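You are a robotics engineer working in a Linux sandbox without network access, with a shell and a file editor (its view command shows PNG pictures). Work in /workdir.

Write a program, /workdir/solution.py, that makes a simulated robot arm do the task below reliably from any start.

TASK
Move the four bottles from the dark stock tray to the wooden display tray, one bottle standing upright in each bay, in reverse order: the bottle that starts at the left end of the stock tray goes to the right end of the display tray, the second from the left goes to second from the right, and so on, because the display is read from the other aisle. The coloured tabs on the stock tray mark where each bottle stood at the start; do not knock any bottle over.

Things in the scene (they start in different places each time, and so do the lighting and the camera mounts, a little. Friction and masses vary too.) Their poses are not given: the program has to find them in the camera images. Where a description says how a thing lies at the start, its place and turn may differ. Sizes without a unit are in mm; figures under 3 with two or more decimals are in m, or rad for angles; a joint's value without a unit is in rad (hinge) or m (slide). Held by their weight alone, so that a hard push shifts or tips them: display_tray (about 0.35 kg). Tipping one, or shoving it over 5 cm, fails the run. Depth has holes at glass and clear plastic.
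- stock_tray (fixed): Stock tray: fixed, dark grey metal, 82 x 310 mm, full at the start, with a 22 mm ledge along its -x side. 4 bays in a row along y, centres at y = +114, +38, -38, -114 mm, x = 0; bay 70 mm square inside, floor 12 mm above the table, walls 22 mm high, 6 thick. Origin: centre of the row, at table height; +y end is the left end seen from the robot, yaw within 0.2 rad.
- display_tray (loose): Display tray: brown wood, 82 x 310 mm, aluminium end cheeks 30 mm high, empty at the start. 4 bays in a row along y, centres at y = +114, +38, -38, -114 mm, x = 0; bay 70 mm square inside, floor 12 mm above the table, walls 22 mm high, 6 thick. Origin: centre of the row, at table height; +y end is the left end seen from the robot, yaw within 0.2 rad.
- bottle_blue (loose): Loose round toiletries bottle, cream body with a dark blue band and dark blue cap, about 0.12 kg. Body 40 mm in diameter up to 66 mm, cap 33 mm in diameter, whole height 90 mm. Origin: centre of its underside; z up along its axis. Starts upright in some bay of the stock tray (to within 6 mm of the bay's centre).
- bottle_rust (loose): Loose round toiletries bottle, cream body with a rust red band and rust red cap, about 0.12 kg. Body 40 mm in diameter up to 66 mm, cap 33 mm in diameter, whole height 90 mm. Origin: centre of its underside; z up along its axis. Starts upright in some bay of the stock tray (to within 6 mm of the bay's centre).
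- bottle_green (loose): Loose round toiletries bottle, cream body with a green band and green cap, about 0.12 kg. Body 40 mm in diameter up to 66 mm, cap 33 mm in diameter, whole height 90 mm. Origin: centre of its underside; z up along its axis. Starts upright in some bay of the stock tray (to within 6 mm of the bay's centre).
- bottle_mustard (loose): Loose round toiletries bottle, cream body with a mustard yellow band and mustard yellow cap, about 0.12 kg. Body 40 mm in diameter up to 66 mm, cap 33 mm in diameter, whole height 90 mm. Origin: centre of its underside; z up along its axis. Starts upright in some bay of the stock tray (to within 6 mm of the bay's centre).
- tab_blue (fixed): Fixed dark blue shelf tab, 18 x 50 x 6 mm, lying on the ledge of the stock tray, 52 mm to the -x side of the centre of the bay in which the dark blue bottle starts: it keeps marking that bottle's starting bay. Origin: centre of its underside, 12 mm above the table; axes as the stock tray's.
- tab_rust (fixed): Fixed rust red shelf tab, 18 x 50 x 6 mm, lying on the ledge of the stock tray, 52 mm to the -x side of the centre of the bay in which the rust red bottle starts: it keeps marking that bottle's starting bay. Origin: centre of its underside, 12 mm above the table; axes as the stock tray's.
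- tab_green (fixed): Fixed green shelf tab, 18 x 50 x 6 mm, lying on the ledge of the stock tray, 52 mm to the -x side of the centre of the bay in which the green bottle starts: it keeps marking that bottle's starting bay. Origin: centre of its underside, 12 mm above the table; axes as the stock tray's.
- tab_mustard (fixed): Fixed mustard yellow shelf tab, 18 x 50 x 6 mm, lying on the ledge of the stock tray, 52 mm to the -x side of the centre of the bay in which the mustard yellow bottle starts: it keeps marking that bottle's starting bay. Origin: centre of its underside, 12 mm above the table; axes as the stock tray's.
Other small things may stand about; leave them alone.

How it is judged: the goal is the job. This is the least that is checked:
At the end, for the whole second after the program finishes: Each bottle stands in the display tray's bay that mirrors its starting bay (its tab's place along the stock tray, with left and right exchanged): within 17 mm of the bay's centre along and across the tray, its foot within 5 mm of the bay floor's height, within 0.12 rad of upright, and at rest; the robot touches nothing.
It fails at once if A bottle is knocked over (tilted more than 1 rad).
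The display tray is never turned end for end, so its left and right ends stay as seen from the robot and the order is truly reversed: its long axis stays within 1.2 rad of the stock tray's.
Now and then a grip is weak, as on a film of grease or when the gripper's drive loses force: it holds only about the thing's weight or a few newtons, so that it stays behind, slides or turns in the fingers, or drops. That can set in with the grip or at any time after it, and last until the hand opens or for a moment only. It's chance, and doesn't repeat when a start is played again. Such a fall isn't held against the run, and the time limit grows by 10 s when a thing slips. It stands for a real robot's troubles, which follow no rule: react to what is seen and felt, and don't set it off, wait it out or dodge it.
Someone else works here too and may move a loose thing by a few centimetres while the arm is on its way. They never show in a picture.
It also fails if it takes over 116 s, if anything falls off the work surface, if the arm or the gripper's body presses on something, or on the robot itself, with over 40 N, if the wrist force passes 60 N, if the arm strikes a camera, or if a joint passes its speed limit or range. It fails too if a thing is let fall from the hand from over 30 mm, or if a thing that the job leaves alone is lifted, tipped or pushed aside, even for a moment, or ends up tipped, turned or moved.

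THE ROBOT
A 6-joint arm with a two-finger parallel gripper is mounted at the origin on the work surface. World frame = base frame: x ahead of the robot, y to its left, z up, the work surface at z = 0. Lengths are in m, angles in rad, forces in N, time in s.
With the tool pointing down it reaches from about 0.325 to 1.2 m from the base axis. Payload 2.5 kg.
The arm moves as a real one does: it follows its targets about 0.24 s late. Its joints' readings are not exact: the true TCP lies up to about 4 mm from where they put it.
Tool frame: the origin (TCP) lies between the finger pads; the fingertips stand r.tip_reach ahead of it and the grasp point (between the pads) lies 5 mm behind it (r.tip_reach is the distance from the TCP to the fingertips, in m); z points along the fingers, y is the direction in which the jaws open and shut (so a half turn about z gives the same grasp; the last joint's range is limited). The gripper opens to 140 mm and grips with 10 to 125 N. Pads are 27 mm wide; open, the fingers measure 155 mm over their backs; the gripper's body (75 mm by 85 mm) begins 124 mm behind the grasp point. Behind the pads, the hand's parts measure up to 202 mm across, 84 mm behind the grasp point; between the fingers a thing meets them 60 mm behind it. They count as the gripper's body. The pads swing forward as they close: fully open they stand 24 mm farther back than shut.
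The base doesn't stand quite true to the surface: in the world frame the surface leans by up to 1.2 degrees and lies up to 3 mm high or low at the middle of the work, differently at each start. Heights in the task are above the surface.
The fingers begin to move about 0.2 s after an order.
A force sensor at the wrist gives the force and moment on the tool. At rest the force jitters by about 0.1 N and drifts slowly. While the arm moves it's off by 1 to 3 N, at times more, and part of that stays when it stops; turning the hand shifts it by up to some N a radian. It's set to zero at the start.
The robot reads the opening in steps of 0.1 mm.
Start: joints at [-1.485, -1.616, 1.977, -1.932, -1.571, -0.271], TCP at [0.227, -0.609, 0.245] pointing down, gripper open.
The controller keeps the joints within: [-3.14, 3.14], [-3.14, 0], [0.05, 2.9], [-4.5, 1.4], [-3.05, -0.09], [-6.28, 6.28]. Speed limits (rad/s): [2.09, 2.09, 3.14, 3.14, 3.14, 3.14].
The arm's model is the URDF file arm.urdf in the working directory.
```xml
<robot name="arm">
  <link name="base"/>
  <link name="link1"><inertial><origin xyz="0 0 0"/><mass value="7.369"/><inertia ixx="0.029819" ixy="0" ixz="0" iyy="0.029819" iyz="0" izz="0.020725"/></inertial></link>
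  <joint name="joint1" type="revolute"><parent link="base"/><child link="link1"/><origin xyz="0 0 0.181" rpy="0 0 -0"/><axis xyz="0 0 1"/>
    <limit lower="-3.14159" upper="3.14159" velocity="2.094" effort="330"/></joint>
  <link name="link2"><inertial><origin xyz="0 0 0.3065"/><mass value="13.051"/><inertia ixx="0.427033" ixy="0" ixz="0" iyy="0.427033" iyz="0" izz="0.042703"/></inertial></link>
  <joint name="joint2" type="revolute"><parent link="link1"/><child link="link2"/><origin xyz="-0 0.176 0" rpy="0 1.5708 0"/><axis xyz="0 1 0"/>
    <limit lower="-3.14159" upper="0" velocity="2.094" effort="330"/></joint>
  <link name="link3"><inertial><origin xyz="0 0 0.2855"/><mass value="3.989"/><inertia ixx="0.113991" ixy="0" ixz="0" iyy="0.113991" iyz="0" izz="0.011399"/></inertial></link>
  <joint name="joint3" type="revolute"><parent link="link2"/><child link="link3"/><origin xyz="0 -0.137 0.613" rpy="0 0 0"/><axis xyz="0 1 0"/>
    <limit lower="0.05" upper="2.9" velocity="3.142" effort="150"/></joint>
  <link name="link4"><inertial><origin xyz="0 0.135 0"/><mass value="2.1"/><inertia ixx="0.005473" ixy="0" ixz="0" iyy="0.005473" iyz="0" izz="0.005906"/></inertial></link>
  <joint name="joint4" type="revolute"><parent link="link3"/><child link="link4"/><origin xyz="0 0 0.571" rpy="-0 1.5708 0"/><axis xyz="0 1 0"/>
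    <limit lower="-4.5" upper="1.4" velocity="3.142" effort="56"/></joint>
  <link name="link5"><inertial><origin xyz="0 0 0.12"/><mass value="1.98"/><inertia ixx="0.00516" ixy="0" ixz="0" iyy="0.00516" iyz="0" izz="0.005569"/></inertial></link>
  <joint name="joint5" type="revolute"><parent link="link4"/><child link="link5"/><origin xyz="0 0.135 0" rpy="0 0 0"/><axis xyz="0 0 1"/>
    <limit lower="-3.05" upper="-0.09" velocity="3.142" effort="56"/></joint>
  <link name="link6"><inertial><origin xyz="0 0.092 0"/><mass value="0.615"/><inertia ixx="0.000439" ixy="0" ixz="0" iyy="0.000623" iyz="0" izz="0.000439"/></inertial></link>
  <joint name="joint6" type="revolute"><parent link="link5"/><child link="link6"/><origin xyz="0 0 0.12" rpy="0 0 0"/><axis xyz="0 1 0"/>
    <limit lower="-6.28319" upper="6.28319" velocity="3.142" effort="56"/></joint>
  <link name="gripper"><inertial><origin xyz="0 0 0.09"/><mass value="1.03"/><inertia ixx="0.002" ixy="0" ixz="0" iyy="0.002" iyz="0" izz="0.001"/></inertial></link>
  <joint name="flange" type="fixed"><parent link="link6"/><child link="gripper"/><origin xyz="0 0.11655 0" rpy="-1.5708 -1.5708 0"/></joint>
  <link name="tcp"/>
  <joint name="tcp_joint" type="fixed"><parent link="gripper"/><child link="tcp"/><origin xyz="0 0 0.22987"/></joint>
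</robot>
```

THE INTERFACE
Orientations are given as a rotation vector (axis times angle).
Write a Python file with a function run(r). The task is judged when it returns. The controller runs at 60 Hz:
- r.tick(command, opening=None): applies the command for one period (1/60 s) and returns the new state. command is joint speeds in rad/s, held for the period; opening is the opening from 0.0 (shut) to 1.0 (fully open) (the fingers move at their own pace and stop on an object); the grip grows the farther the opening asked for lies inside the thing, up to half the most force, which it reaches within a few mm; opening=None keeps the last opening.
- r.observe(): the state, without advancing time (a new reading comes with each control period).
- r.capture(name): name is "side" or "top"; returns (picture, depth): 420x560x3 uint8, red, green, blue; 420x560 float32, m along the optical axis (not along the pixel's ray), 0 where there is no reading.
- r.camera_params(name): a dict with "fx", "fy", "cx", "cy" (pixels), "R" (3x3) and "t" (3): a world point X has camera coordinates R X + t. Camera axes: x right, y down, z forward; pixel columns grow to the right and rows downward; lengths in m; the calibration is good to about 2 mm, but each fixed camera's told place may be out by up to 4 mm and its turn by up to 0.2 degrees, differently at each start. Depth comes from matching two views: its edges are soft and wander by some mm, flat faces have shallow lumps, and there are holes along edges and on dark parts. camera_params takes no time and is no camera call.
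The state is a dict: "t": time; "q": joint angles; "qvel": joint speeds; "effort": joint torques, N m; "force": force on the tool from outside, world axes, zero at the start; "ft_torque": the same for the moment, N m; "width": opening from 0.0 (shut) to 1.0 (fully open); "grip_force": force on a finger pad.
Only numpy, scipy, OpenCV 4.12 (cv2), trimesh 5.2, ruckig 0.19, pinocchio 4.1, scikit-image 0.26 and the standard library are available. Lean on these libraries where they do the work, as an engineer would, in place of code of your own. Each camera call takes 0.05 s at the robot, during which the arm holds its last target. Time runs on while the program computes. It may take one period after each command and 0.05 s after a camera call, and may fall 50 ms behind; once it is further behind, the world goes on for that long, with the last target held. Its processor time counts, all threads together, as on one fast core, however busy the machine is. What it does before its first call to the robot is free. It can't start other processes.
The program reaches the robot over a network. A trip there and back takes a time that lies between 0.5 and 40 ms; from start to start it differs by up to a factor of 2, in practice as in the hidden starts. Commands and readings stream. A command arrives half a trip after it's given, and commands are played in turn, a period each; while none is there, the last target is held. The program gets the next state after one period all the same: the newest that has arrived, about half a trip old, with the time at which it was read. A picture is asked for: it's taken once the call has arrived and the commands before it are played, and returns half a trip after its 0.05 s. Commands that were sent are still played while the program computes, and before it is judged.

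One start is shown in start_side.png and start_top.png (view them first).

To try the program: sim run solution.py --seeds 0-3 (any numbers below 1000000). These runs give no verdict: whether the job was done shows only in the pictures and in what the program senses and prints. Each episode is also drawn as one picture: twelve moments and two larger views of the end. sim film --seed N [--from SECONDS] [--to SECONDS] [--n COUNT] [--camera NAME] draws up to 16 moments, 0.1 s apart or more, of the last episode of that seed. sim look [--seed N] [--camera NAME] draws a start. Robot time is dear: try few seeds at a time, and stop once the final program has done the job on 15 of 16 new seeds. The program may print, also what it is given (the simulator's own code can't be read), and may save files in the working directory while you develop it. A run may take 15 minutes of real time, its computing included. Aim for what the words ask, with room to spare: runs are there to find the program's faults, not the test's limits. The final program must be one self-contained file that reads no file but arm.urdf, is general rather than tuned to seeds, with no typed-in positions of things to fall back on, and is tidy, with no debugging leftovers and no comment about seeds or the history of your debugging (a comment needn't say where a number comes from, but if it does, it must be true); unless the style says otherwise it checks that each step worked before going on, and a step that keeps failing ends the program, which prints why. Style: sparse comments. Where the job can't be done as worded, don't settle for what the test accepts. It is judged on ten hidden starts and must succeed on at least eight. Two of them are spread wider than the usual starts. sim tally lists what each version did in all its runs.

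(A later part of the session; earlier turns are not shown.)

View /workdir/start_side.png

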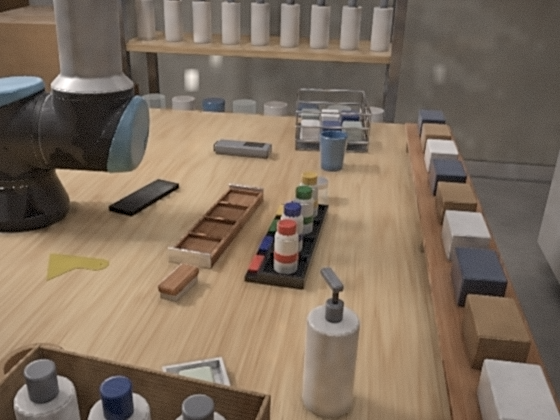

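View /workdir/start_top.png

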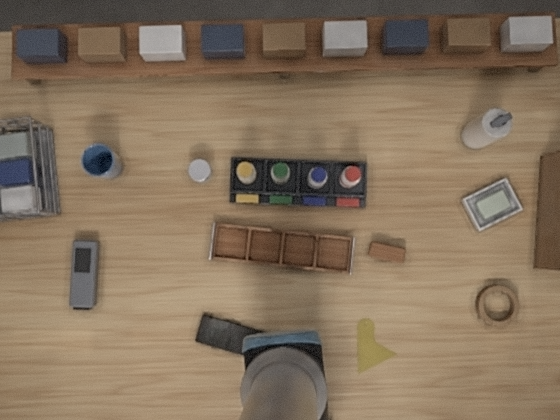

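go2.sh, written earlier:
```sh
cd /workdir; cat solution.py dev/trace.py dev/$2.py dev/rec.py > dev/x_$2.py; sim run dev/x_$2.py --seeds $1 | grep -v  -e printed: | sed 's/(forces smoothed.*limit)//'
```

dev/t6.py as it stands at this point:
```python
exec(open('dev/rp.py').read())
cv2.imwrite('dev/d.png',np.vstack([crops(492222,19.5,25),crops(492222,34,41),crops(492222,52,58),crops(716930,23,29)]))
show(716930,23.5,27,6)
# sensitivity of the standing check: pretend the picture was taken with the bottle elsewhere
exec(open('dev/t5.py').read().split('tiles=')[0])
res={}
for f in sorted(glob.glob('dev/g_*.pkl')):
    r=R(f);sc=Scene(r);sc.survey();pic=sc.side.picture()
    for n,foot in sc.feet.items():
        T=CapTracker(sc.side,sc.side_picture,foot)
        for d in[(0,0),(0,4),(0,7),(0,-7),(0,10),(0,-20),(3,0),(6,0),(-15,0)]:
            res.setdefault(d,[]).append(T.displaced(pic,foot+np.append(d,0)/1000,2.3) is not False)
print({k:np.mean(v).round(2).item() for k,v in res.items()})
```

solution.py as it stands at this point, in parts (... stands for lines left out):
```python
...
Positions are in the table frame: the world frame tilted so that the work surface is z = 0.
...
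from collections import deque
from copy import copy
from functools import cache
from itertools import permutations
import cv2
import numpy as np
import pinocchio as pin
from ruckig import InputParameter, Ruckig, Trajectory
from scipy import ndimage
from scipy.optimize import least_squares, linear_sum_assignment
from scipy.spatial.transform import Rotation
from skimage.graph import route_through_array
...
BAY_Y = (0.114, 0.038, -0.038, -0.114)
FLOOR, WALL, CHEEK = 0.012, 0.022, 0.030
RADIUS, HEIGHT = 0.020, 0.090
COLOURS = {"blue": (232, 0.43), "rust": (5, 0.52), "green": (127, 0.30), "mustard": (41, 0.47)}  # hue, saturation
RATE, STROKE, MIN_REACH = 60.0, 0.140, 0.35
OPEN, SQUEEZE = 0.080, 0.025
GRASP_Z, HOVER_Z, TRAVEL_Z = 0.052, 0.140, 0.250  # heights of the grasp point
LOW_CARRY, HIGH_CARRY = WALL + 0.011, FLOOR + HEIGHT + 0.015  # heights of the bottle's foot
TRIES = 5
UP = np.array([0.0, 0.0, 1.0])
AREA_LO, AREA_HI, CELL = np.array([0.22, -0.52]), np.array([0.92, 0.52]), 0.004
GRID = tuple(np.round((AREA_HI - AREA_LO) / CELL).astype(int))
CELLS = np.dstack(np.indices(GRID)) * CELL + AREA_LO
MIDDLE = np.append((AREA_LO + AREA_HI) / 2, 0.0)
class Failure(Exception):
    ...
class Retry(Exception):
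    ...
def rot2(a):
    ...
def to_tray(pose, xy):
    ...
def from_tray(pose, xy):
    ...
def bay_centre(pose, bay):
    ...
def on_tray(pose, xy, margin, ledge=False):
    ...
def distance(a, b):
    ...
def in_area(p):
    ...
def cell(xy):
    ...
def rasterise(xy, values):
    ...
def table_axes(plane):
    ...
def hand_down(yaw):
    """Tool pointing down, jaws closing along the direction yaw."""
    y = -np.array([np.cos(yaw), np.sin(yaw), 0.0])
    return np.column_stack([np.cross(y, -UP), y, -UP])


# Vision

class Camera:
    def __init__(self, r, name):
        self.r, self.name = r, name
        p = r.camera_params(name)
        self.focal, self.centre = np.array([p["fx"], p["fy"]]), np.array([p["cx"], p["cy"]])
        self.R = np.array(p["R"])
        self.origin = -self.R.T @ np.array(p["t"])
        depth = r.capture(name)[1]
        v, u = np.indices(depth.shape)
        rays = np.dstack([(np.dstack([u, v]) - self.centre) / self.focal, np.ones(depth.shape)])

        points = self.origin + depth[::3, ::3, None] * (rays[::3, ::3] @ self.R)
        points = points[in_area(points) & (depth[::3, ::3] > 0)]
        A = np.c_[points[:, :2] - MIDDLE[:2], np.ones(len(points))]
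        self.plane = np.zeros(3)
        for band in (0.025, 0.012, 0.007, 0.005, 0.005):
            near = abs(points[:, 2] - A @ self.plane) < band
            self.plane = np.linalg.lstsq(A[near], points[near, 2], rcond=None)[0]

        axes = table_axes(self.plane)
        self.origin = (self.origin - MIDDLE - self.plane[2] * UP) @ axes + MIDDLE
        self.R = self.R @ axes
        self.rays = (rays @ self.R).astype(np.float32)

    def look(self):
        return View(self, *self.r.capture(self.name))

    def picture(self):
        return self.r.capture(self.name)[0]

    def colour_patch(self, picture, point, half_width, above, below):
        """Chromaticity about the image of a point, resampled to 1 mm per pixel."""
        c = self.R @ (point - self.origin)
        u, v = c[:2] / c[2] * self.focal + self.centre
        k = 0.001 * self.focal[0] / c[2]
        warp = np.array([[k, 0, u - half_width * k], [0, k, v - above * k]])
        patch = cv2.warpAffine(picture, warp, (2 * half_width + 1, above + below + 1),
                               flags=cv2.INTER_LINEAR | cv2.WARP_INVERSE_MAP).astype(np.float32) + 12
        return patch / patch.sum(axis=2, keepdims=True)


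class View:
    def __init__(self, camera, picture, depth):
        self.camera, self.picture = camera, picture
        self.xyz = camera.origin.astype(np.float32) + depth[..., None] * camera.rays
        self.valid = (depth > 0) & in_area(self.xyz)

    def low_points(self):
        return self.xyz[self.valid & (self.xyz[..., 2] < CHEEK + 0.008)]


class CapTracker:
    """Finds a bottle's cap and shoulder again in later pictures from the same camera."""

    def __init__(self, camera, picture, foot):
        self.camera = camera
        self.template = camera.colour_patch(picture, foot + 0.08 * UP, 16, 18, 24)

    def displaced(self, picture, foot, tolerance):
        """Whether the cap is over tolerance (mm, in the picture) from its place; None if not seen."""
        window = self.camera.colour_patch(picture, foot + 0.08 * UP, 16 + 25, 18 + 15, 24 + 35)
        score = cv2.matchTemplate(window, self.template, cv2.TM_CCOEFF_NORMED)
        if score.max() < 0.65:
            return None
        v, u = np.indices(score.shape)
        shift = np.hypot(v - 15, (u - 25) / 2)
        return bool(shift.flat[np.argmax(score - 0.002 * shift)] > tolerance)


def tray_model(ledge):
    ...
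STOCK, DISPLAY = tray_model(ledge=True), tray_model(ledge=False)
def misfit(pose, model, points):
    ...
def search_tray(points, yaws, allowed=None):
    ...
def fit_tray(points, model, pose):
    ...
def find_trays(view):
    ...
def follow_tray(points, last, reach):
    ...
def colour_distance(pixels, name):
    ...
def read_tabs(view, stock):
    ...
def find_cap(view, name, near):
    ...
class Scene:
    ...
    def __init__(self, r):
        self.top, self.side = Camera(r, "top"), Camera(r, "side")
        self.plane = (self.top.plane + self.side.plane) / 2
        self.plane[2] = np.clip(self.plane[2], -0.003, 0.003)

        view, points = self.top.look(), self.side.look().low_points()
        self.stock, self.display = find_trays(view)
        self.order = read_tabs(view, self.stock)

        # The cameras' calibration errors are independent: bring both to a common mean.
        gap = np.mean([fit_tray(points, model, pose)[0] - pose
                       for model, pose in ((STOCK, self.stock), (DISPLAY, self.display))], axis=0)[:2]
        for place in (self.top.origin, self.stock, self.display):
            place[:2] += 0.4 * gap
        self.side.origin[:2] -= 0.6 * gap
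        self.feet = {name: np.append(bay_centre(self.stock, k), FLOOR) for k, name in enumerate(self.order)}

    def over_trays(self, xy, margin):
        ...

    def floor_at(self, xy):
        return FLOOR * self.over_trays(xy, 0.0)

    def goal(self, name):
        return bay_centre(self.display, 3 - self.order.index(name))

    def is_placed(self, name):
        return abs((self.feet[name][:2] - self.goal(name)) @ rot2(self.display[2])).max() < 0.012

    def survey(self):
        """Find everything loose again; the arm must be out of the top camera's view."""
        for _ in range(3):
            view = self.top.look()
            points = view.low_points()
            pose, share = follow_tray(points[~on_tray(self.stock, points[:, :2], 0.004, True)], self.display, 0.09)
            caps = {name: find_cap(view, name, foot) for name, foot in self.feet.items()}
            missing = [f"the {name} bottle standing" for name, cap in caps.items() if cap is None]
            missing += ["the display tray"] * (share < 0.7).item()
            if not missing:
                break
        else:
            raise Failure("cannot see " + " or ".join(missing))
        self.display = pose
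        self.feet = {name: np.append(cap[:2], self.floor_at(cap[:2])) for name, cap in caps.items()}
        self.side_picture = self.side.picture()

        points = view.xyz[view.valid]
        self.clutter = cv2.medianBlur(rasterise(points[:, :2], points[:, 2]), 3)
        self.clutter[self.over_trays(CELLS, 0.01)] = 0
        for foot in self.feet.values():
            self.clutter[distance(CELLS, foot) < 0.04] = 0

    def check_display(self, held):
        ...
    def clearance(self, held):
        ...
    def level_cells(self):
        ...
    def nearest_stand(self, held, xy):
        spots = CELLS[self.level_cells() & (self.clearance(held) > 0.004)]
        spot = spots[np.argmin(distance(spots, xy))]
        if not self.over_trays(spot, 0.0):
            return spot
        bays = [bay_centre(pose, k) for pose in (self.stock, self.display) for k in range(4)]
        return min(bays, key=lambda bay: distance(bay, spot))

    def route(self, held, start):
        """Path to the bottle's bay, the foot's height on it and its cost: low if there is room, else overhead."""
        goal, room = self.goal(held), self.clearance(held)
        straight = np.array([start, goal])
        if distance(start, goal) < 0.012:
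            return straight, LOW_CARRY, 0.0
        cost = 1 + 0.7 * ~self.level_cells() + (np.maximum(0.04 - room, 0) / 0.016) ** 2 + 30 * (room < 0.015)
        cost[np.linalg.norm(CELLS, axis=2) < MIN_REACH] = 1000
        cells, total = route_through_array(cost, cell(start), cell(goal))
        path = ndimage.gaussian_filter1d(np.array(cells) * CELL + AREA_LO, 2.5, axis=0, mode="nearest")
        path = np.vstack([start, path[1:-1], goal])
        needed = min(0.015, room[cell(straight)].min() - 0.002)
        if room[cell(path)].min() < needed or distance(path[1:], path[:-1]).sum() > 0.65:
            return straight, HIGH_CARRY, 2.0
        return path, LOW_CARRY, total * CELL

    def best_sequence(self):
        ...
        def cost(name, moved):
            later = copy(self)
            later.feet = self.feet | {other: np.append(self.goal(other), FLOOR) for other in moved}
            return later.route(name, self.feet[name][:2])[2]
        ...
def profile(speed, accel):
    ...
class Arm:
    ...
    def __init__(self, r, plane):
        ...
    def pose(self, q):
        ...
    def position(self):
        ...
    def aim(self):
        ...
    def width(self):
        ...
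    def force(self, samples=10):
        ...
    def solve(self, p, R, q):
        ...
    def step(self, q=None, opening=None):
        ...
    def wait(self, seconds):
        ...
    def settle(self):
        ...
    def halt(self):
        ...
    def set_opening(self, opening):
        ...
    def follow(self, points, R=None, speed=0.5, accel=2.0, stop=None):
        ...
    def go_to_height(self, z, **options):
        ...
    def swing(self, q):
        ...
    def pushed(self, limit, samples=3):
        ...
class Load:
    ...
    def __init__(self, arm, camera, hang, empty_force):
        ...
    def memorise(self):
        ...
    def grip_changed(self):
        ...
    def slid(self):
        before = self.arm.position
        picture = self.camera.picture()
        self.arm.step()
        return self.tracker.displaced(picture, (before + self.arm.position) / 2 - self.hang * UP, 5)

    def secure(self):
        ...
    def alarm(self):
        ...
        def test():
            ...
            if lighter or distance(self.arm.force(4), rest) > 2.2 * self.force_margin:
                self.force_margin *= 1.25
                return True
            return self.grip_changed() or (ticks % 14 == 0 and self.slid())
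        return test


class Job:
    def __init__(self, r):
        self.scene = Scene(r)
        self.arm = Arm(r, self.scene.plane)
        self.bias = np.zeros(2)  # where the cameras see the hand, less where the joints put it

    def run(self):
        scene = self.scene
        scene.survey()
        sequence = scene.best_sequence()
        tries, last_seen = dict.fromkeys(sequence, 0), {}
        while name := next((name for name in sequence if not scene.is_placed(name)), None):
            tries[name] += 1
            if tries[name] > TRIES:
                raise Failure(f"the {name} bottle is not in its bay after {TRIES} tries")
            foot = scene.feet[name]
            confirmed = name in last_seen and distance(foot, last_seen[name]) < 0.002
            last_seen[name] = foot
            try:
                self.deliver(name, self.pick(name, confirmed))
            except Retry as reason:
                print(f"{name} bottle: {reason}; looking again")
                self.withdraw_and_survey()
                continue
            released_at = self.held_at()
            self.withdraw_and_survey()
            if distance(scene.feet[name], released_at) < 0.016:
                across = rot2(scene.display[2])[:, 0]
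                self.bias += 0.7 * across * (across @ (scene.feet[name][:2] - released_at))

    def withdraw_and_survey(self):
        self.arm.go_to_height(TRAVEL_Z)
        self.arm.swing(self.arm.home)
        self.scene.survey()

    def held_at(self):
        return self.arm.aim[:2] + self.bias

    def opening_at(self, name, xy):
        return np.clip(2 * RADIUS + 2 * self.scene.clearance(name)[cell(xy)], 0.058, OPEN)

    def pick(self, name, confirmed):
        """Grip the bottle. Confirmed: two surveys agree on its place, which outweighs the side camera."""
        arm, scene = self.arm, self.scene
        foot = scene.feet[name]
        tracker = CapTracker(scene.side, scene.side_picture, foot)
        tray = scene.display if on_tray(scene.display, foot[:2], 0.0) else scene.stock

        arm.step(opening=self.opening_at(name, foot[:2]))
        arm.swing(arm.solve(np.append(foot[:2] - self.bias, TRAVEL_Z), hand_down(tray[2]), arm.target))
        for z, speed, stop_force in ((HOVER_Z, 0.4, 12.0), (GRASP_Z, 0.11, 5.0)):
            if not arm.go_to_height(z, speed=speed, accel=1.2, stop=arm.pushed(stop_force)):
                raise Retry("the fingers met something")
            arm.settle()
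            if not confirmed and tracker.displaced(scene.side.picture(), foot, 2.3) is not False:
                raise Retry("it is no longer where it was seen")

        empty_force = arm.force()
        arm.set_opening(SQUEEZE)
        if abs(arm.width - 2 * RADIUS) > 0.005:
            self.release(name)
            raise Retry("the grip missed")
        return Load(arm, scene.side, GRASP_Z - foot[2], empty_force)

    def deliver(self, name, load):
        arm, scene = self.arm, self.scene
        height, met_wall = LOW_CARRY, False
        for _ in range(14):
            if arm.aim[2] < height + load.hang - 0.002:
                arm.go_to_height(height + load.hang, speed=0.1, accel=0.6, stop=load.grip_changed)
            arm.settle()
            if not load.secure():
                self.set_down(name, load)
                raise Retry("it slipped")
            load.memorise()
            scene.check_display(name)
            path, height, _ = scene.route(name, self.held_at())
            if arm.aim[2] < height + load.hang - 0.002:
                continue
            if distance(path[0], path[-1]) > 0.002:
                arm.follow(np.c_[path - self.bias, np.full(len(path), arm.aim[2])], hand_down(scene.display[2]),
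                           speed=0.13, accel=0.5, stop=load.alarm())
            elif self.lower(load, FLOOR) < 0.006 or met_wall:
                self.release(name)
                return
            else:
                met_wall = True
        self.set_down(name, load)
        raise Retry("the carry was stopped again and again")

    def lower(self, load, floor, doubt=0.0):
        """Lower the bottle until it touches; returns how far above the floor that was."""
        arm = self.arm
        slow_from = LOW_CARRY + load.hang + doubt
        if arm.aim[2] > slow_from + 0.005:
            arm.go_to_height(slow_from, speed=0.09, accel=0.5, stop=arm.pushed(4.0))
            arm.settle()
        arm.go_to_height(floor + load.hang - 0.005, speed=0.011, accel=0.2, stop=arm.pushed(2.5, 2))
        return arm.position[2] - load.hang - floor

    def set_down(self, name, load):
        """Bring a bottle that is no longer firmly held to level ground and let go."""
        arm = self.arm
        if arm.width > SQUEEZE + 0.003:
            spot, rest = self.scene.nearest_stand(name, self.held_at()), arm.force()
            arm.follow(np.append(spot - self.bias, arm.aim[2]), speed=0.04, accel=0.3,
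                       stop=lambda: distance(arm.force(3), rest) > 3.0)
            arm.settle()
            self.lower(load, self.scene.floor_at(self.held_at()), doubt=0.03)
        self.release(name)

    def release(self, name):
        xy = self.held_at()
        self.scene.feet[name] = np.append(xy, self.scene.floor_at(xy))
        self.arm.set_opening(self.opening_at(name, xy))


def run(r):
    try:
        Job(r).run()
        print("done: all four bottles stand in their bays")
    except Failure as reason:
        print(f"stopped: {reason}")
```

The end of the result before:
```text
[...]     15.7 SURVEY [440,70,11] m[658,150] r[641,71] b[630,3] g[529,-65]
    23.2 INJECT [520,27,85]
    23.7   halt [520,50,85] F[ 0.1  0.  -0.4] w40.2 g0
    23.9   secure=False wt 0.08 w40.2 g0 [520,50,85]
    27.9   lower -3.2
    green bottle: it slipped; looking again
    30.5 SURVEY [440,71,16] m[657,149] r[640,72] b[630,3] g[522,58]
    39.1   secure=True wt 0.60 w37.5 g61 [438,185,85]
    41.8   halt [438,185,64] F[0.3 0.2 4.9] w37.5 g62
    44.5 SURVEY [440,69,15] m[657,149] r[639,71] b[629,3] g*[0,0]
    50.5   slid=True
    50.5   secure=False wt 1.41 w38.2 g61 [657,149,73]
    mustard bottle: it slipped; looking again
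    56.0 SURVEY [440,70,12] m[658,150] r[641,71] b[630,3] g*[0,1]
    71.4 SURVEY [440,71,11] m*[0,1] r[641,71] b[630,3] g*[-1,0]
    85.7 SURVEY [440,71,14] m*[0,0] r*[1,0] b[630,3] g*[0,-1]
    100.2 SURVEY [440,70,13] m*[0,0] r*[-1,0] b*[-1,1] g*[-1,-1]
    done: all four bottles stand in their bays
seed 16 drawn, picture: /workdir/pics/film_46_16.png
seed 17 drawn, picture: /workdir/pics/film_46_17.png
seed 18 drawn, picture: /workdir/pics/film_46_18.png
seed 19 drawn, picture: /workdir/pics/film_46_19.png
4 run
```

```bash
cd /workdir; cat > dev/t6.py <<'E'
exec(open('dev/rp.py').read())
cv2.imwrite('dev/d.png',np.vstack([crops(503253,48,56),crops(503253,59,66),crops(503253,6.5,14),crops(328652,16,24)]))
show(503253,49.2,53.5,8);print();show(513913,19.5,21,4)
E
python dev/t6.py; sim film --seed 17 --from 15 --to 22 --n 12 --camera side
```

View /workdir/dev/d.png

```text
49.29 [656.8 149.   49.9] [ 0.2  0.4 -0.4] 49.3 0.0
49.42 [657.1 149.   50.2] [0.4 0.2 3.5] 38.2 61.4
49.62 [657.1 149.   50.2] [0.1 0.2 3.8] 38.2 61.4
49.75 [657.  149.   50.3] [ 0.2  0.2 -1.5] 38.2 61.4
49.88 [656.5 149.   53.1] [ 0.1  0.2 -1.7] 38.2 61.4
50.02 [656.7 149.   60.3] [-0.6  0.1 -0.9] 38.2 61.4
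50.15 [656.8 149.   66.3] [ 0.1  0.4 -1. ] 38.2 61.4
50.28 [656.8 149.   69.1] [-0.  -0.  -1.3] 38.2 61.4
50.42 [656.7 149.   70.2] [ 0.2  0.1 -1.3] 38.2 61.4
50.60 [656.7 149.   70.6] [ 0.1  0.  -1.7] 38.2 61.4
50.73 [656.6 149.3  70.7] [ 0.1 -0.1 -1.7] 38.2 61.4
50.87 [656.5 149.8  70.8] [-0.   0.  -1.7] 38.2 61.4
51.00 [656.4 150.1  70.8] [ 0.1 -0.2 -1.4] 38.2 61.4
51.13 [656.4 150.2  70.3] [ 0.3  0.1 -1.1] 38.2 61.4
51.27 [656.4 150.3  69.3] [ 0.1 -0.1 -1.5] 38.2 61.4
51.40 [656.3 150.3  68.1] [ 0.3 -0.  -1.3] 38.2 61.4
51.53 [656.3 150.3  66.6] [ 0.   0.  -1.7] 38.2 61.4
51.67 [656.3 150.3  65.2] [-0.1 -0.2 -1.3] 38.2 61.4
51.80 [656.4 150.3  63.7] [ 0.2 -0.1 -1.4] 38.2 61.4
51.93 [656.3 150.3  62.3] [ 0.5  0.6 -1.7] 38.2 61.4
52.07 [656.3 150.3  60.8] [-0.   0.2 -1.6] 38.2 61.4
52.20 [656.3 150.3  59.3] [-0.2  0.3 -1.1] 38.2 61.4
52.33 [656.3 150.3  57.9] [ 0.4  0.2 -1.3] 38.2 61.4
52.47 [656.3 150.3  56.4] [-0.3  0.1 -1.3] 38.2 61.4
52.60 [656.3 150.3  54.9] [ 0.2  0.  -1.3] 38.2 61.4
52.73 [656.4 150.3  53.5] [ 0.5  0.1 -1.2] 38.2 61.4
52.87 [656.3 150.3  52. ] [-0.1  0.  -1.3] 38.2 61.4
53.00 [656.4 150.3  50.6] [ 0.1 -0.  -1.2] 38.2 61.4
53.13 [657.  150.3  50.1] [-2.5  0.  10.4] 38.2 62.0
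53.27 [656.9 150.3  50.2] [ 1.  -0.1  2.6] 38.2 61.7
53.40 [656.6 150.3  50.2] [ 0.4 -0.   1. ] 38.2 61.6

19.54 [ 543.9 -128.    50.4] [-0.3 -0.1  0.5] 40.2 0.2
19.61 [ 543.9 -128.    49.7] [-0.4  0.1  0.7] 40.2 0.2
19.68 [ 543.9 -128.    49. ] [-0.4  0.3  0.6] 40.2 0.2
19.74 [ 543.9 -128.    48.2] [-0.4  0.5  0.3] 40.2 0.2
19.81 [ 543.9 -128.    47.5] [-0.1  0.   0.4] 40.2 0.2
19.88 [ 543.9 -128.    46.8] [-0.6  0.1  0.1] 40.2 0.2
19.94 [ 543.9 -128.    46. ] [-0.6 -0.1  0.3] 40.2 0.2
20.01 [ 543.9 -128.    45.3] [-0.6 -0.1  0.3] 40.2 0.2
20.07 [ 543.9 -128.    44.6] [-0.4  0.2  0.4] 40.2 0.2
20.14 [ 543.9 -128.    43.8] [-0.5  0.   0.4] 40.2 0.2
20.21 [ 543.9 -128.    43.1] [-0.4  0.2  1. ] 40.2 0.2
20.27 [ 543.9 -128.    42.4] [-0.3  0.1  1.2] 40.2 0.2
20.34 [ 544.2 -128.1   42.1] [-12.6   8.3  35.4] 40.3 17.6
20.41 [ 544.2 -128.1   42.1] [-11.7   7.1  29.8] 40.3 14.8
20.48 [ 544.1 -128.    42.2] [-8.7  5.4 21.4] 40.3 10.4
20.54 [ 544.1 -128.    42.2] [-6.3  3.6 14.8] 40.3 7.4
20.61 [ 544.  -128.    42.3] [-4.4  2.7 10.9] 40.3 5.3
20.68 [ 544.  -128.    42.3] [-3.3  2.1  8.2] 40.3 4.0
20.74 [ 544.  -128.    42.3] [-2.8  2.2  6.7] 40.3 3.2
20.81 [ 544.  -128.    42.2] [0.1 0.1 0.3] 46.2 0.0
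20.88 [ 543.9 -128.    42.2] [0.2 0.2 0.3] 62.6 0.0
20.94 [ 543.9 -128.    42.2] [0.2 0.2 0.6] 78.5 0.0
picture: /workdir/pics/part_0_17.png
```

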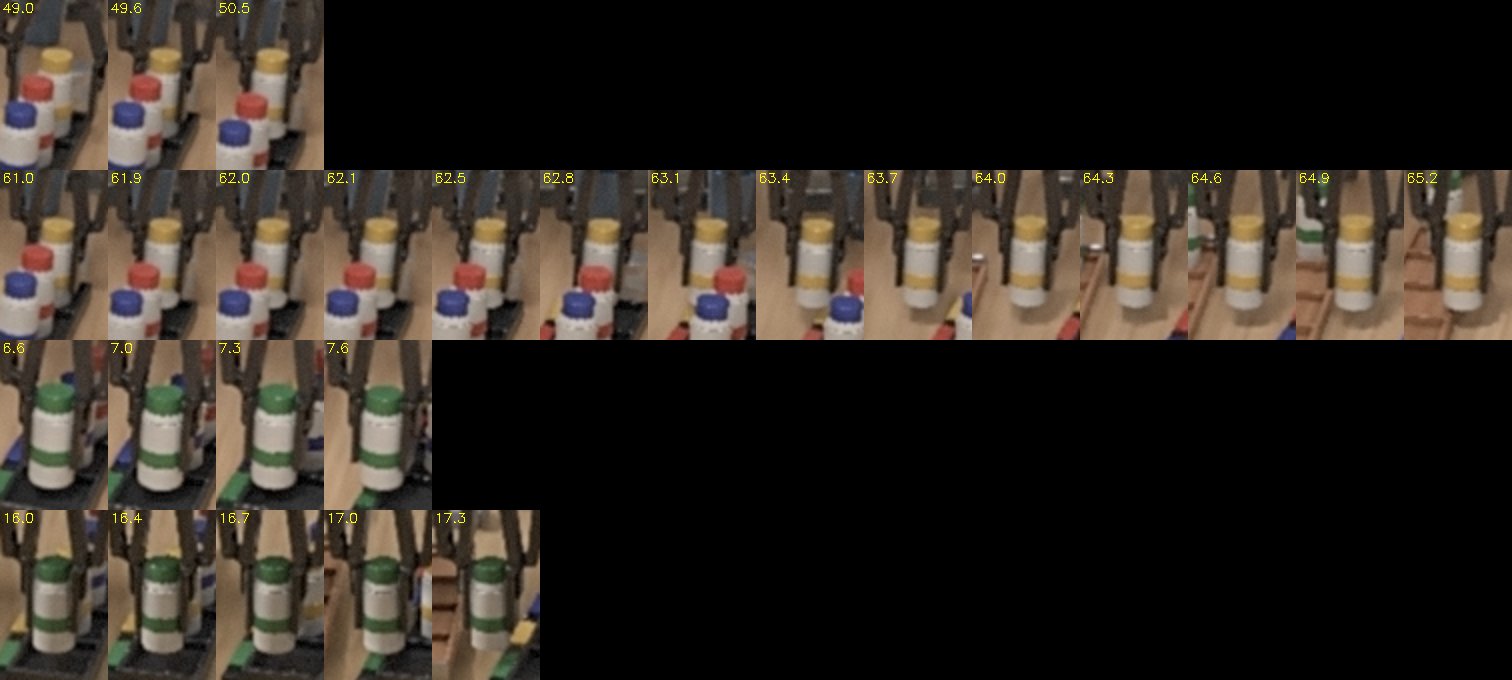

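```bash
cd /workdir; cat > dev/t7.py <<'E'
exec(open('dev/rp.py').read())
G=[]
for f in glob.glob('dev/log_*.pkl'):
    L=f[8:-4];S,C,top,side,arm=load(L);g=[]
    for nm,i,x,st in C:
        if nm!='side':continue
        if .036<st['width']*.14<.039 and st['grip_force']>50:
            p=(arm.pose(S[i-1][2]['q'])[0]+arm.pose(S[min(i,len(S)-1)][2]['q'])[0])/2+UP*(.04 if 1 else 0)
            if not g:dz=arm.pose(S[i-1][2]['q'])[0][2]
            g.append((st['t'],side.colour_patch(x[0],p,50,50,70)))
        elif g:
            if len(g)>2:G.append((L,g))
            g=[]
print(len(G))
def run(sig,hw,ab,be):
    first=[];rest=[]
    for L,g in G:
        def mk(P):
            c=np.median(P[42:55,44:57].reshape(-1,3),0)
            f=(lambda X:np.exp(-((X-c)**2).sum(2)/2/sig**2).astype('f4')) if sig else (lambda X:X)
            return f,f(P[50-ab:51+be,50-hw:51+hw])
        for k,(t,P) in enumerate(g):
            if k:
                sc=cv2.matchTemplate(f(P[50-ab-15:51+be+35,50-hw-25:51+hw+25]),T,cv2.TM_CCOEFF_NORMED)
                v,u=np.indices(sc.shape);sh=np.hypot(v-15,(u-25)/2);j=np.argmax(sc-.002*sh)
                (first if k==1 else rest).append((sc.max(),sh.flat[j],abs(v.flat[j]-15),int(L),t))
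            if k in(0,2):f,T=mk(P)
    for A in(np.array(first),np.array(rest)):
        ok=A[:,0]>.65;print(sig,hw,ab,be,len(A),'none',(~ok).sum(),'>5:',(A[ok,1]>5).sum(),'>3',(A[ok,1]>3).sum(),'v>4',(A[ok,2]>4).sum(),[(int(a[3]),round(a[4].item(),1),int(a[1]),int(a[2])) for a in A[ok&(A[:,1]>5)]][:6])
for a in[(0,16,18,24),(.04,16,18,24),(.05,16,18,24),(.04,20,22,26),(.05,20,22,26),(.03,20,22,26)]:run(*a)
E
python dev/t7.py
```

```text
68
0 16 18 24 68 none 1 >5: 1 >3 1 v>4 0 [(503253, 61.9, 6, 2)]
0 16 18 24 950 none 23 >5: 2 >3 42 v>4 2 [(503253, 62.0, 6, 2), (492222, 37.5, 5, 5)]
0.04 16 18 24 68 none 0 >5: 0 >3 1 v>4 0 []
0.04 16 18 24 950 none 5 >5: 5 >3 52 v>4 4 [(716930, 26.7, 5, 5), (682893, 64.9, 5, 0), (492222, 54.7, 6, 6), (492222, 55.0, 5, 5), (498515, 10.8, 9, 9)]
0.05 16 18 24 68 none 0 >5: 0 >3 1 v>4 0 []
0.05 16 18 24 950 none 3 >5: 4 >3 57 v>4 3 [(716930, 26.7, 5, 5), (682893, 64.9, 5, 0), (492222, 54.7, 6, 6), (492222, 55.0, 6, 6)]
0.04 20 22 26 68 none 0 >5: 0 >3 0 v>4 0 []
0.04 20 22 26 950 none 3 >5: 5 >3 63 v>4 5 [(581894, 9.7, 5, 5), (716930, 26.7, 5, 5), (492222, 54.7, 6, 6), (492222, 55.0, 5, 5), (498515, 10.8, 10, 10)]
0.05 20 22 26 68 none 0 >5: 0 >3 1 v>4 0 []
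0.05 20 22 26 950 none 4 >5: 5 >3 72 v>4 5 [(581894, 9.7, 5, 5), (716930, 26.7, 5, 5), (492222, 54.7, 6, 6), (492222, 55.0, 6, 6), (498515, 10.8, 8, 8)]
0.03 20 22 26 68 none 0 >5: 0 >3 0 v>4 0 []
0.03 20 22 26 950 none 14 >5: 4 >3 52 v>4 4 [(581894, 9.7, 6, 6), (581894, 10.0, 6, 5), (492222, 54.7, 6, 6), (498515, 10.8, 10, 10)]
```

```bash
cd /workdir; python - <<'E'
s=open('solution.py').read()
def rep(a,b):
    global s
    assert s.count(a)==1,a
    s=s.replace(a,b)
rep('''    """Finds a bottle's cap and shoulder again in later pictures from the same camera."""''','''    """Finds a bottle's cap again, by its colour and outline, in later pictures from the same camera."""''')
rep('''        self.template = camera.colour_patch(picture, foot + 0.08 * UP, 16, 18, 24)
''','''        patch = camera.colour_patch(picture, foot + 0.08 * UP, 16, 18, 24)
        self.colour = np.median(patch[10:23, 10:23], axis=(0, 1))
        self.template = self.likeness(patch)

    def likeness(self, patch):
        return np.exp(-((patch - self.colour) ** 2).sum(axis=2) / (2 * 0.05 ** 2))
''')
rep("cv2.matchTemplate(window,","cv2.matchTemplate(self.likeness(window),")
rep("self.hang * UP, 5)","self.hang * UP, 6)")
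rep('''    def route(self, held, start):
        """Path to the bottle's bay, the foot's height on it and its cost: low if there is room, else overhead."""
        goal, room = self.goal(held), self.clearance(held)
        straight = np.array([start, goal])
''','''    def route(self, held, start, goal):
        """A bottle's path, its foot's height on it and the cost: low if there is room, else overhead."""
        straight, room = np.array([start, goal]), self.clearance(held)
''')
rep("later.route(name, self.feet[name][:2])","later.route(name, self.feet[name][:2], self.goal(name))")
rep('''    def is_placed''','''    def stock_bay(self, name):
        return bay_centre(self.stock, self.order.index(name))

    def is_placed''')
rep("{name: np.append(bay_centre(self.stock, k), FLOOR) for k, name in enumerate(self.order)}","{name: np.append(self.stock_bay(name), FLOOR) for name in self.order}")
rep('''            missing += ["the display tray"] * (share < 0.7).item()
''','''            if share < 0.7:
                missing.append("the display tray")
''')
a=s.index("class Job:");b=s.index("def run(r):")
s=s[:a]+'''class Job:
    def __init__(self, r):
        self.scene = Scene(r)
        self.arm = Arm(r, self.scene.plane)
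        self.bias = np.zeros(2)  # where the cameras see the hand, less where the joints put it
        self.doubted = None  # last place at which the side camera disagreed with the survey

    def run(self):
        scene = self.scene
        scene.survey()
        sequence = scene.best_sequence()
        tries = dict.fromkeys(sequence, 0)
        while name := next((name for name in sequence if not scene.is_placed(name)), None):
            tries[name] += 1
            if tries[name] > TRIES:
                raise Failure(f"the {name} bottle is not in its bay after {TRIES} tries")
            try:
                self.approach(name)
                self.deliver(name, self.pick(name))
            except Retry as reason:
                print(f"{name} bottle: {reason}; looking again")
                self.withdraw_and_survey()
                continue
            released_at = self.held_at()
            self.withdraw_and_survey()
            if distance(scene.feet[name], released_at) < 0.016:
                across = rot2(scene.display[2])[:, 0]
                self.bias += 0.7 * across * (across @ (scene.feet[name][:2] - released_at))

    def withdraw_and_survey(self):
        self.arm.go_to_height(TRAVEL_Z)
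        self.arm.swing(self.arm.home)
        self.scene.survey()

    def held_at(self):
        return self.arm.aim[:2] + self.bias

    def opening_at(self, name, xy):
        return np.clip(2 * RADIUS + 2 * self.scene.clearance(name)[cell(xy)], 0.058, OPEN)

    def approach(self, name):
        """Bring the open fingers around the bottle, checking on the way that it is still there."""
        arm, scene = self.arm, self.scene
        foot = scene.feet[name]
        tracker = CapTracker(scene.side, scene.side_picture, foot)
        confirmed = self.doubted is not None and distance(foot, self.doubted) < 0.003
        tray = scene.display if on_tray(scene.display, foot[:2], 0.0) else scene.stock

        arm.step(opening=self.opening_at(name, foot[:2]))
        arm.swing(arm.solve(np.append(foot[:2] - self.bias, TRAVEL_Z), hand_down(tray[2]), arm.target))
        for z, speed, stop_force in ((HOVER_Z, 0.4, 12.0), (GRASP_Z, 0.11, 5.0)):
            if not arm.go_to_height(z, speed=speed, accel=1.2, stop=arm.pushed(stop_force)):
                raise Retry("the fingers met something")
            arm.settle()
            if not confirmed and tracker.displaced(scene.side.picture(), foot, 2.3) is not False:
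                self.doubted = foot
                raise Retry("it is no longer where it was seen")

    def pick(self, name):
        """Grip and lift the bottle, taking a new grip if this one fails before it is off the ground."""
        arm = self.arm
        for _ in range(3):
            empty_force = arm.force()
            arm.set_opening(SQUEEZE)
            if abs(arm.width - 2 * RADIUS) > 0.005:
                self.release(name)
                raise Retry("the grip missed")
            load = Load(arm, self.scene.side, GRASP_Z - self.scene.feet[name][2], empty_force)
            self.lift(load, LOW_CARRY)
            if arm.aim[2] > GRASP_Z + 0.003:
                return load
            print(f"{name} bottle: weak grip; gripping again")
            self.release(name)
        raise Retry("the grip stays weak")

    def lift(self, load, height):
        self.arm.go_to_height(height + load.hang, speed=0.1, accel=0.6, stop=load.grip_changed)

    def deliver(self, name, load):
        """Carry the bottle to its bay and stand it there, checking grip and tray at every stop."""
        arm, scene = self.arm, self.scene
        walls_met = 0
        for _ in range(16):
            arm.settle()
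            if not load.secure():
                self.set_down(name, load)
                raise Retry("it slipped")
            load.memorise()
            scene.check_display(name)
            put_back = walls_met >= 2
            goal = scene.stock_bay(name) if put_back else scene.goal(name)
            path, height, _ = scene.route(name, self.held_at(), goal)
            if arm.aim[2] < height + load.hang - 0.002:
                self.lift(load, height)
            elif distance(path[0], goal) > 0.002:
                self.carry(load, path)
            elif self.lower(load) < 0.0075 or put_back:
                self.release(name)
                if put_back:
                    raise Retry("something is in the way in its bay")
                return
            else:
                walls_met += 1
                self.lift(load, LOW_CARRY)
        self.set_down(name, load)
        raise Retry("the carry was stopped again and again")

    def carry(self, load, path):
        """Follow the path at the present height, but stop for another look before the display tray."""
        entry = np.argmax(on_tray(self.scene.display, path, 0.05))
        if entry > 15:
            path = path[:entry + 1]
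        self.arm.follow(np.c_[path - self.bias, np.full(len(path), self.arm.aim[2])],
                        hand_down(self.scene.display[2]), speed=0.13, accel=0.5, stop=load.alarm())

    def lower(self, load, doubt=0.0):
        """Lower the bottle, which may hang lower by doubt, until it touches; returns how early that was."""
        arm = self.arm
        slow_from = LOW_CARRY + load.hang + doubt
        if arm.aim[2] > slow_from + 0.005:
            arm.go_to_height(slow_from, speed=0.09, accel=0.5, stop=arm.pushed(4.0))
            arm.settle()
        touchdown = self.scene.floor_at(self.held_at()) + load.hang
        fingers_over_walls = self.scene.over_trays(self.held_at(), 0.055)
        lowest = (max(touchdown, GRASP_Z) if fingers_over_walls else touchdown) - 0.004
        arm.go_to_height(lowest, speed=0.011, accel=0.2, stop=arm.pushed(2.5, 2))
        arm.settle()
        return arm.position[2] - touchdown

    def set_down(self, name, load):
        """Bring a bottle that is no longer firmly held to level ground and let go."""
        arm = self.arm
        if arm.width > SQUEEZE + 0.003:
            spot, rest = self.scene.nearest_stand(name, self.held_at()), arm.force()
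            arm.follow(np.append(spot - self.bias, arm.aim[2]), speed=0.04, accel=0.3,
                       stop=lambda: distance(arm.force(3), rest) > 3.0)
            arm.settle()
            self.lower(load, doubt=0.03)
        self.release(name)

    def release(self, name):
        xy = self.held_at()
        self.scene.feet[name] = np.append(xy, self.scene.floor_at(xy))
        self.arm.set_opening(self.opening_at(name, xy))


'''+s[b:]
rep('''stop=arm.pushed(2.5, 2))
        arm.settle()
''','''stop=arm.pushed(2.5, 2))
''')
open('solution.py','w').write(s)
E
cat > dev/t6.py <<'E'
exec(open('dev/rp.py').read())
o=[]
for f in sorted(glob.glob('dev/log_*.pkl')):
    S,C,top,side,arm=load(f[8:-4]);T=[c for c in C if c[0]=='top'];a,b=T[1][2][0],T[-1][2][0]
    o.append(cv2.resize(np.clip(cv2.absdiff(a,b)*3.,0,255).astype('u1'),None,fx=.6,fy=.6))
cv2.imwrite('dev/d.png',np.vstack([np.hstack(o[i*4:i*4+4]) for i in range(len(o)//4)]))
exec(open('dev/t5.py').read().split('tiles=')[0])
res={}
for f in sorted(glob.glob('dev/g_*.pkl')):
    r=R(f);sc=Scene(r);sc.survey();pic=sc.side.picture()
    for n,foot in sc.feet.items():
        T=CapTracker(sc.side,sc.side_picture,foot)
        for d in[(0,0),(0,4),(0,7),(0,-7),(0,10),(0,-20),(3,0),(6,0),(-15,0)]:
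            res.setdefault(d,[]).append(T.displaced(pic,foot+np.append(d,0)/1000,2.3) is not False)
print({k:np.mean(v).round(2).item() for k,v in res.items()})
E
python dev/t6.py
cat > dev/nudge.py <<'E'

# fault injection: after each pick the believed display tray pose is made stale, as if it had been moved
_rng=np.random.default_rng()
_pick=Job.pick
def _p(self,name):
    x=_pick(self,name);sc=self.scene;a=_rng.uniform(0,6.28);m=_rng.uniform(.02,.045)
    d=np.array([m*np.cos(a),m*np.sin(a),_rng.uniform(-.15,.15)]);true=sc.display;sc.display=true+d
    for n,f in sc.feet.items():
        if n!=name and on_tray(true,f[:2],0):f[:2]=from_tray(sc.display,to_tray(true,f[:2]))
    _N['true']=true;print(_t(),'STALE',_mm(d));return x
Job.pick=_p;_N={}
_cd=Scene.check_display
def _c(self,held):
    # also stale at the later stops, where the arm hides the tray
    if _rng.random()<.6 and distance(self.display,_N['true'])<.005 and _N.get('n',0)<9:
        _N['n']=_N.get('n',0)+1
        a=_rng.uniform(0,6.28);m=_rng.uniform(.02,.045);old=self.display;self.display=old+[m*np.cos(a),m*np.sin(a),_rng.uniform(-.15,.15)]
        for n,f in self.feet.items():
            if n!=held and on_tray(old,f[:2],0):f[:2]=from_tray(self.display,to_tray(old,f[:2]))
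    b=self.display;_cd(self,held);print(_t(),'  err',_mm(b-_N['true']),'->',_mm(self.display-_N['true']))
Scene.check_display=_c
E
sh dev/go2.sh 20-22 nudge | grep -v 'has moved'
```

View /workdir/dev/d.png

```text
{(0, 0): 0.0, (0, 4): 0.0, (0, 7): 0.9, (0, -7): 0.88, (0, 10): 1.0, (0, -20): 1.0, (3, 0): 0.0, (6, 0): 1.0, (-15, 0): 1.0}
seed 20: ran (68.63 s, 2.03 s of it while the program computed)
  peaks : {'wrist_N': 15.87, 'joint_speed': 0.69}
    log 248934
    0.4 SURVEY [451,37,194] g[660,77] b[659,-3] r[657,-78] m[662,-153]
    6.2 STALE [4,32,133]
    6.7   err [4,32,133] -> [0,0,4]
    9.2   err [42,4,13] -> [1,0,-3]
    11.4   err [16,27,83] -> [1,0,1]
    16.6 SURVEY [451,36,195] g*[-2,2] b[659,-3] r[658,-79] m[663,-155]
    21.9 STALE [27,29,57]
    22.4   err [27,29,57] -> [1,1,0]
    24.6   err [1,1,0] -> [1,1,0]
    26.6   err [1,1,0] -> [1,1,0]
    31.8 SURVEY [451,37,193] g*[-3,2] b*[0,2] r[659,-79] m[662,-154]
    rust bottle: weak grip; gripping again
    38.5 STALE [23,32,79]
    39.0   err [23,32,79] -> [0,0,4]
    42.0   err [30,22,44] -> [0,-1,-1]
    44.0   err [45,-1,9] -> [1,0,3]
    49.3 SURVEY [451,37,192] g*[-2,2] b*[0,2] r*[0,-3] m[663,-154]
    54.5 STALE [25,-20,-19]
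    55.0   err [25,-20,-19] -> [0,-1,5]
    59.4   err [0,-1,5] -> [0,-1,5]
    61.5   err [-22,0,146] -> [1,-2,6]
    66.9 SURVEY [451,37,193] g*[-2,2] b*[0,2] r*[0,-3] m*[1,-1]
    done: all four bottles stand in their bays
seed 21: ran (68.28 s, 2.08 s of it while the program computed)
  peaks : {'wrist_N': 11.75, 'joint_speed': 0.7}
    log 620132
    0.4 SURVEY [679,199,-155] b[544,231] g[528,154] r[515,83] m[501,2]
    6.4 STALE [-22,-16,64]
    6.9   err [-22,-16,64] -> [0,-1,-4]
    10.1   err [0,-1,-4] -> [0,-1,-4]
    15.4 SURVEY [679,199,-157] b*[-1,-2] g[528,154] r[514,82] m[501,2]
    20.9 STALE [2,35,-65]
    21.4   err [2,35,-65] -> [0,-1,3]
    23.9   err [0,-1,3] -> [0,-1,3]
    29.3 SURVEY [679,198,-156] b*[-1,-2] g*[0,0] r[515,82] m[501,2]
    34.6 STALE [-1,38,-19]
    35.1   err [-1,38,-19] -> [-1,-1,2]
    40.3   err [-32,-6,104] -> [0,0,-2]
    42.6   err [0,0,-2] -> [0,0,-2]
    48.2 SURVEY [679,199,-152] b*[-2,-2] g*[0,-1] r[513,82] m*[2,-1]
    53.6 STALE [14,37,103]
    54.1   err [14,37,103] -> [0,-1,-5]
    56.1   halt [559,182,73] F[ 0.1 -0.  -1.1] w38.0 g61
    56.5   err [-1,-28,1] -> [0,0,-8]
    59.0   err [-29,2,88] -> [-2,-10,-12]
    60.1   err [-2,-10,-12] -> [-1,-2,-3]
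    61.1   err [-1,-2,-3] -> [-1,-2,-3]
    66.6 SURVEY [679,199,-155] b*[-1,-3] g*[0,-2] r*[-2,-5] m*[1,-2]
    done: all four bottles stand in their bays
seed 22: ran (80.54 s, 2.06 s of it while the program computed)
  peaks : {'wrist_N': 17.33, 'joint_speed': 0.7}
    log 659951
    0.4 SURVEY [444,38,129] m[558,324] r[566,247] b[574,173] g[578,99]
    6.2 STALE [-12,27,-48]
    6.7   err [-12,27,-48] -> [-1,0,18]
    8.1   slid=True
    8.4   halt [498,98,73] F[-0.1 -0.  -1.2] w37.9 g61
    8.8   slid=True
    8.8   secure=False wt 1.45 w37.9 g61 [498,98,73]
    green bottle: it slipped; looking again
    16.0 SURVEY [444,38,124] m[558,324] r[566,248] b[574,174] g[433,75]
    21.4 STALE [11,20,134]
    21.9   err [11,20,134] -> [-1,0,14]
    23.7   err [14,19,-83] -> [0,-1,9]
    29.1 SURVEY [444,37,128] m[557,324] r[566,248] b[574,174] g*[-4,0]
    34.6 STALE [25,-31,90]
    35.1   err [25,-31,90] -> [-1,0,5]
    38.0   err [-27,0,8] -> [-1,0,8]
    43.3 SURVEY [444,39,124] m[557,323] r[567,247] b*[-3,-2] g*[-5,-1]
    48.9 STALE [40,18,2]
    49.4   err [40,18,2] -> [0,-1,13]
    52.7   err [0,-1,13] -> [0,-1,13]
    54.8   err [0,-1,13] -> [0,-1,13]
    60.0 SURVEY [445,37,128] m[558,324] r*[0,3] b*[-4,0] g*[-5,1]
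    65.6 STALE [19,21,124]
    66.1   err [19,21,124] -> [-1,1,3]
    71.8   err [-24,6,71] -> [-1,1,6]
    73.7   err [-29,12,-127] -> [-1,0,4]
    78.8 SURVEY [444,38,131] m*[-2,2] r*[-1,3] b*[-3,-1] g*[-4,0]
    done: all four bottles stand in their bays
seed 20 drawn, picture: /workdir/pics/film_49_20.png
seed 21 drawn, picture: /workdir/pics/film_49_21.png
seed 22 drawn, picture: /workdir/pics/film_49_22.png
3 run
```

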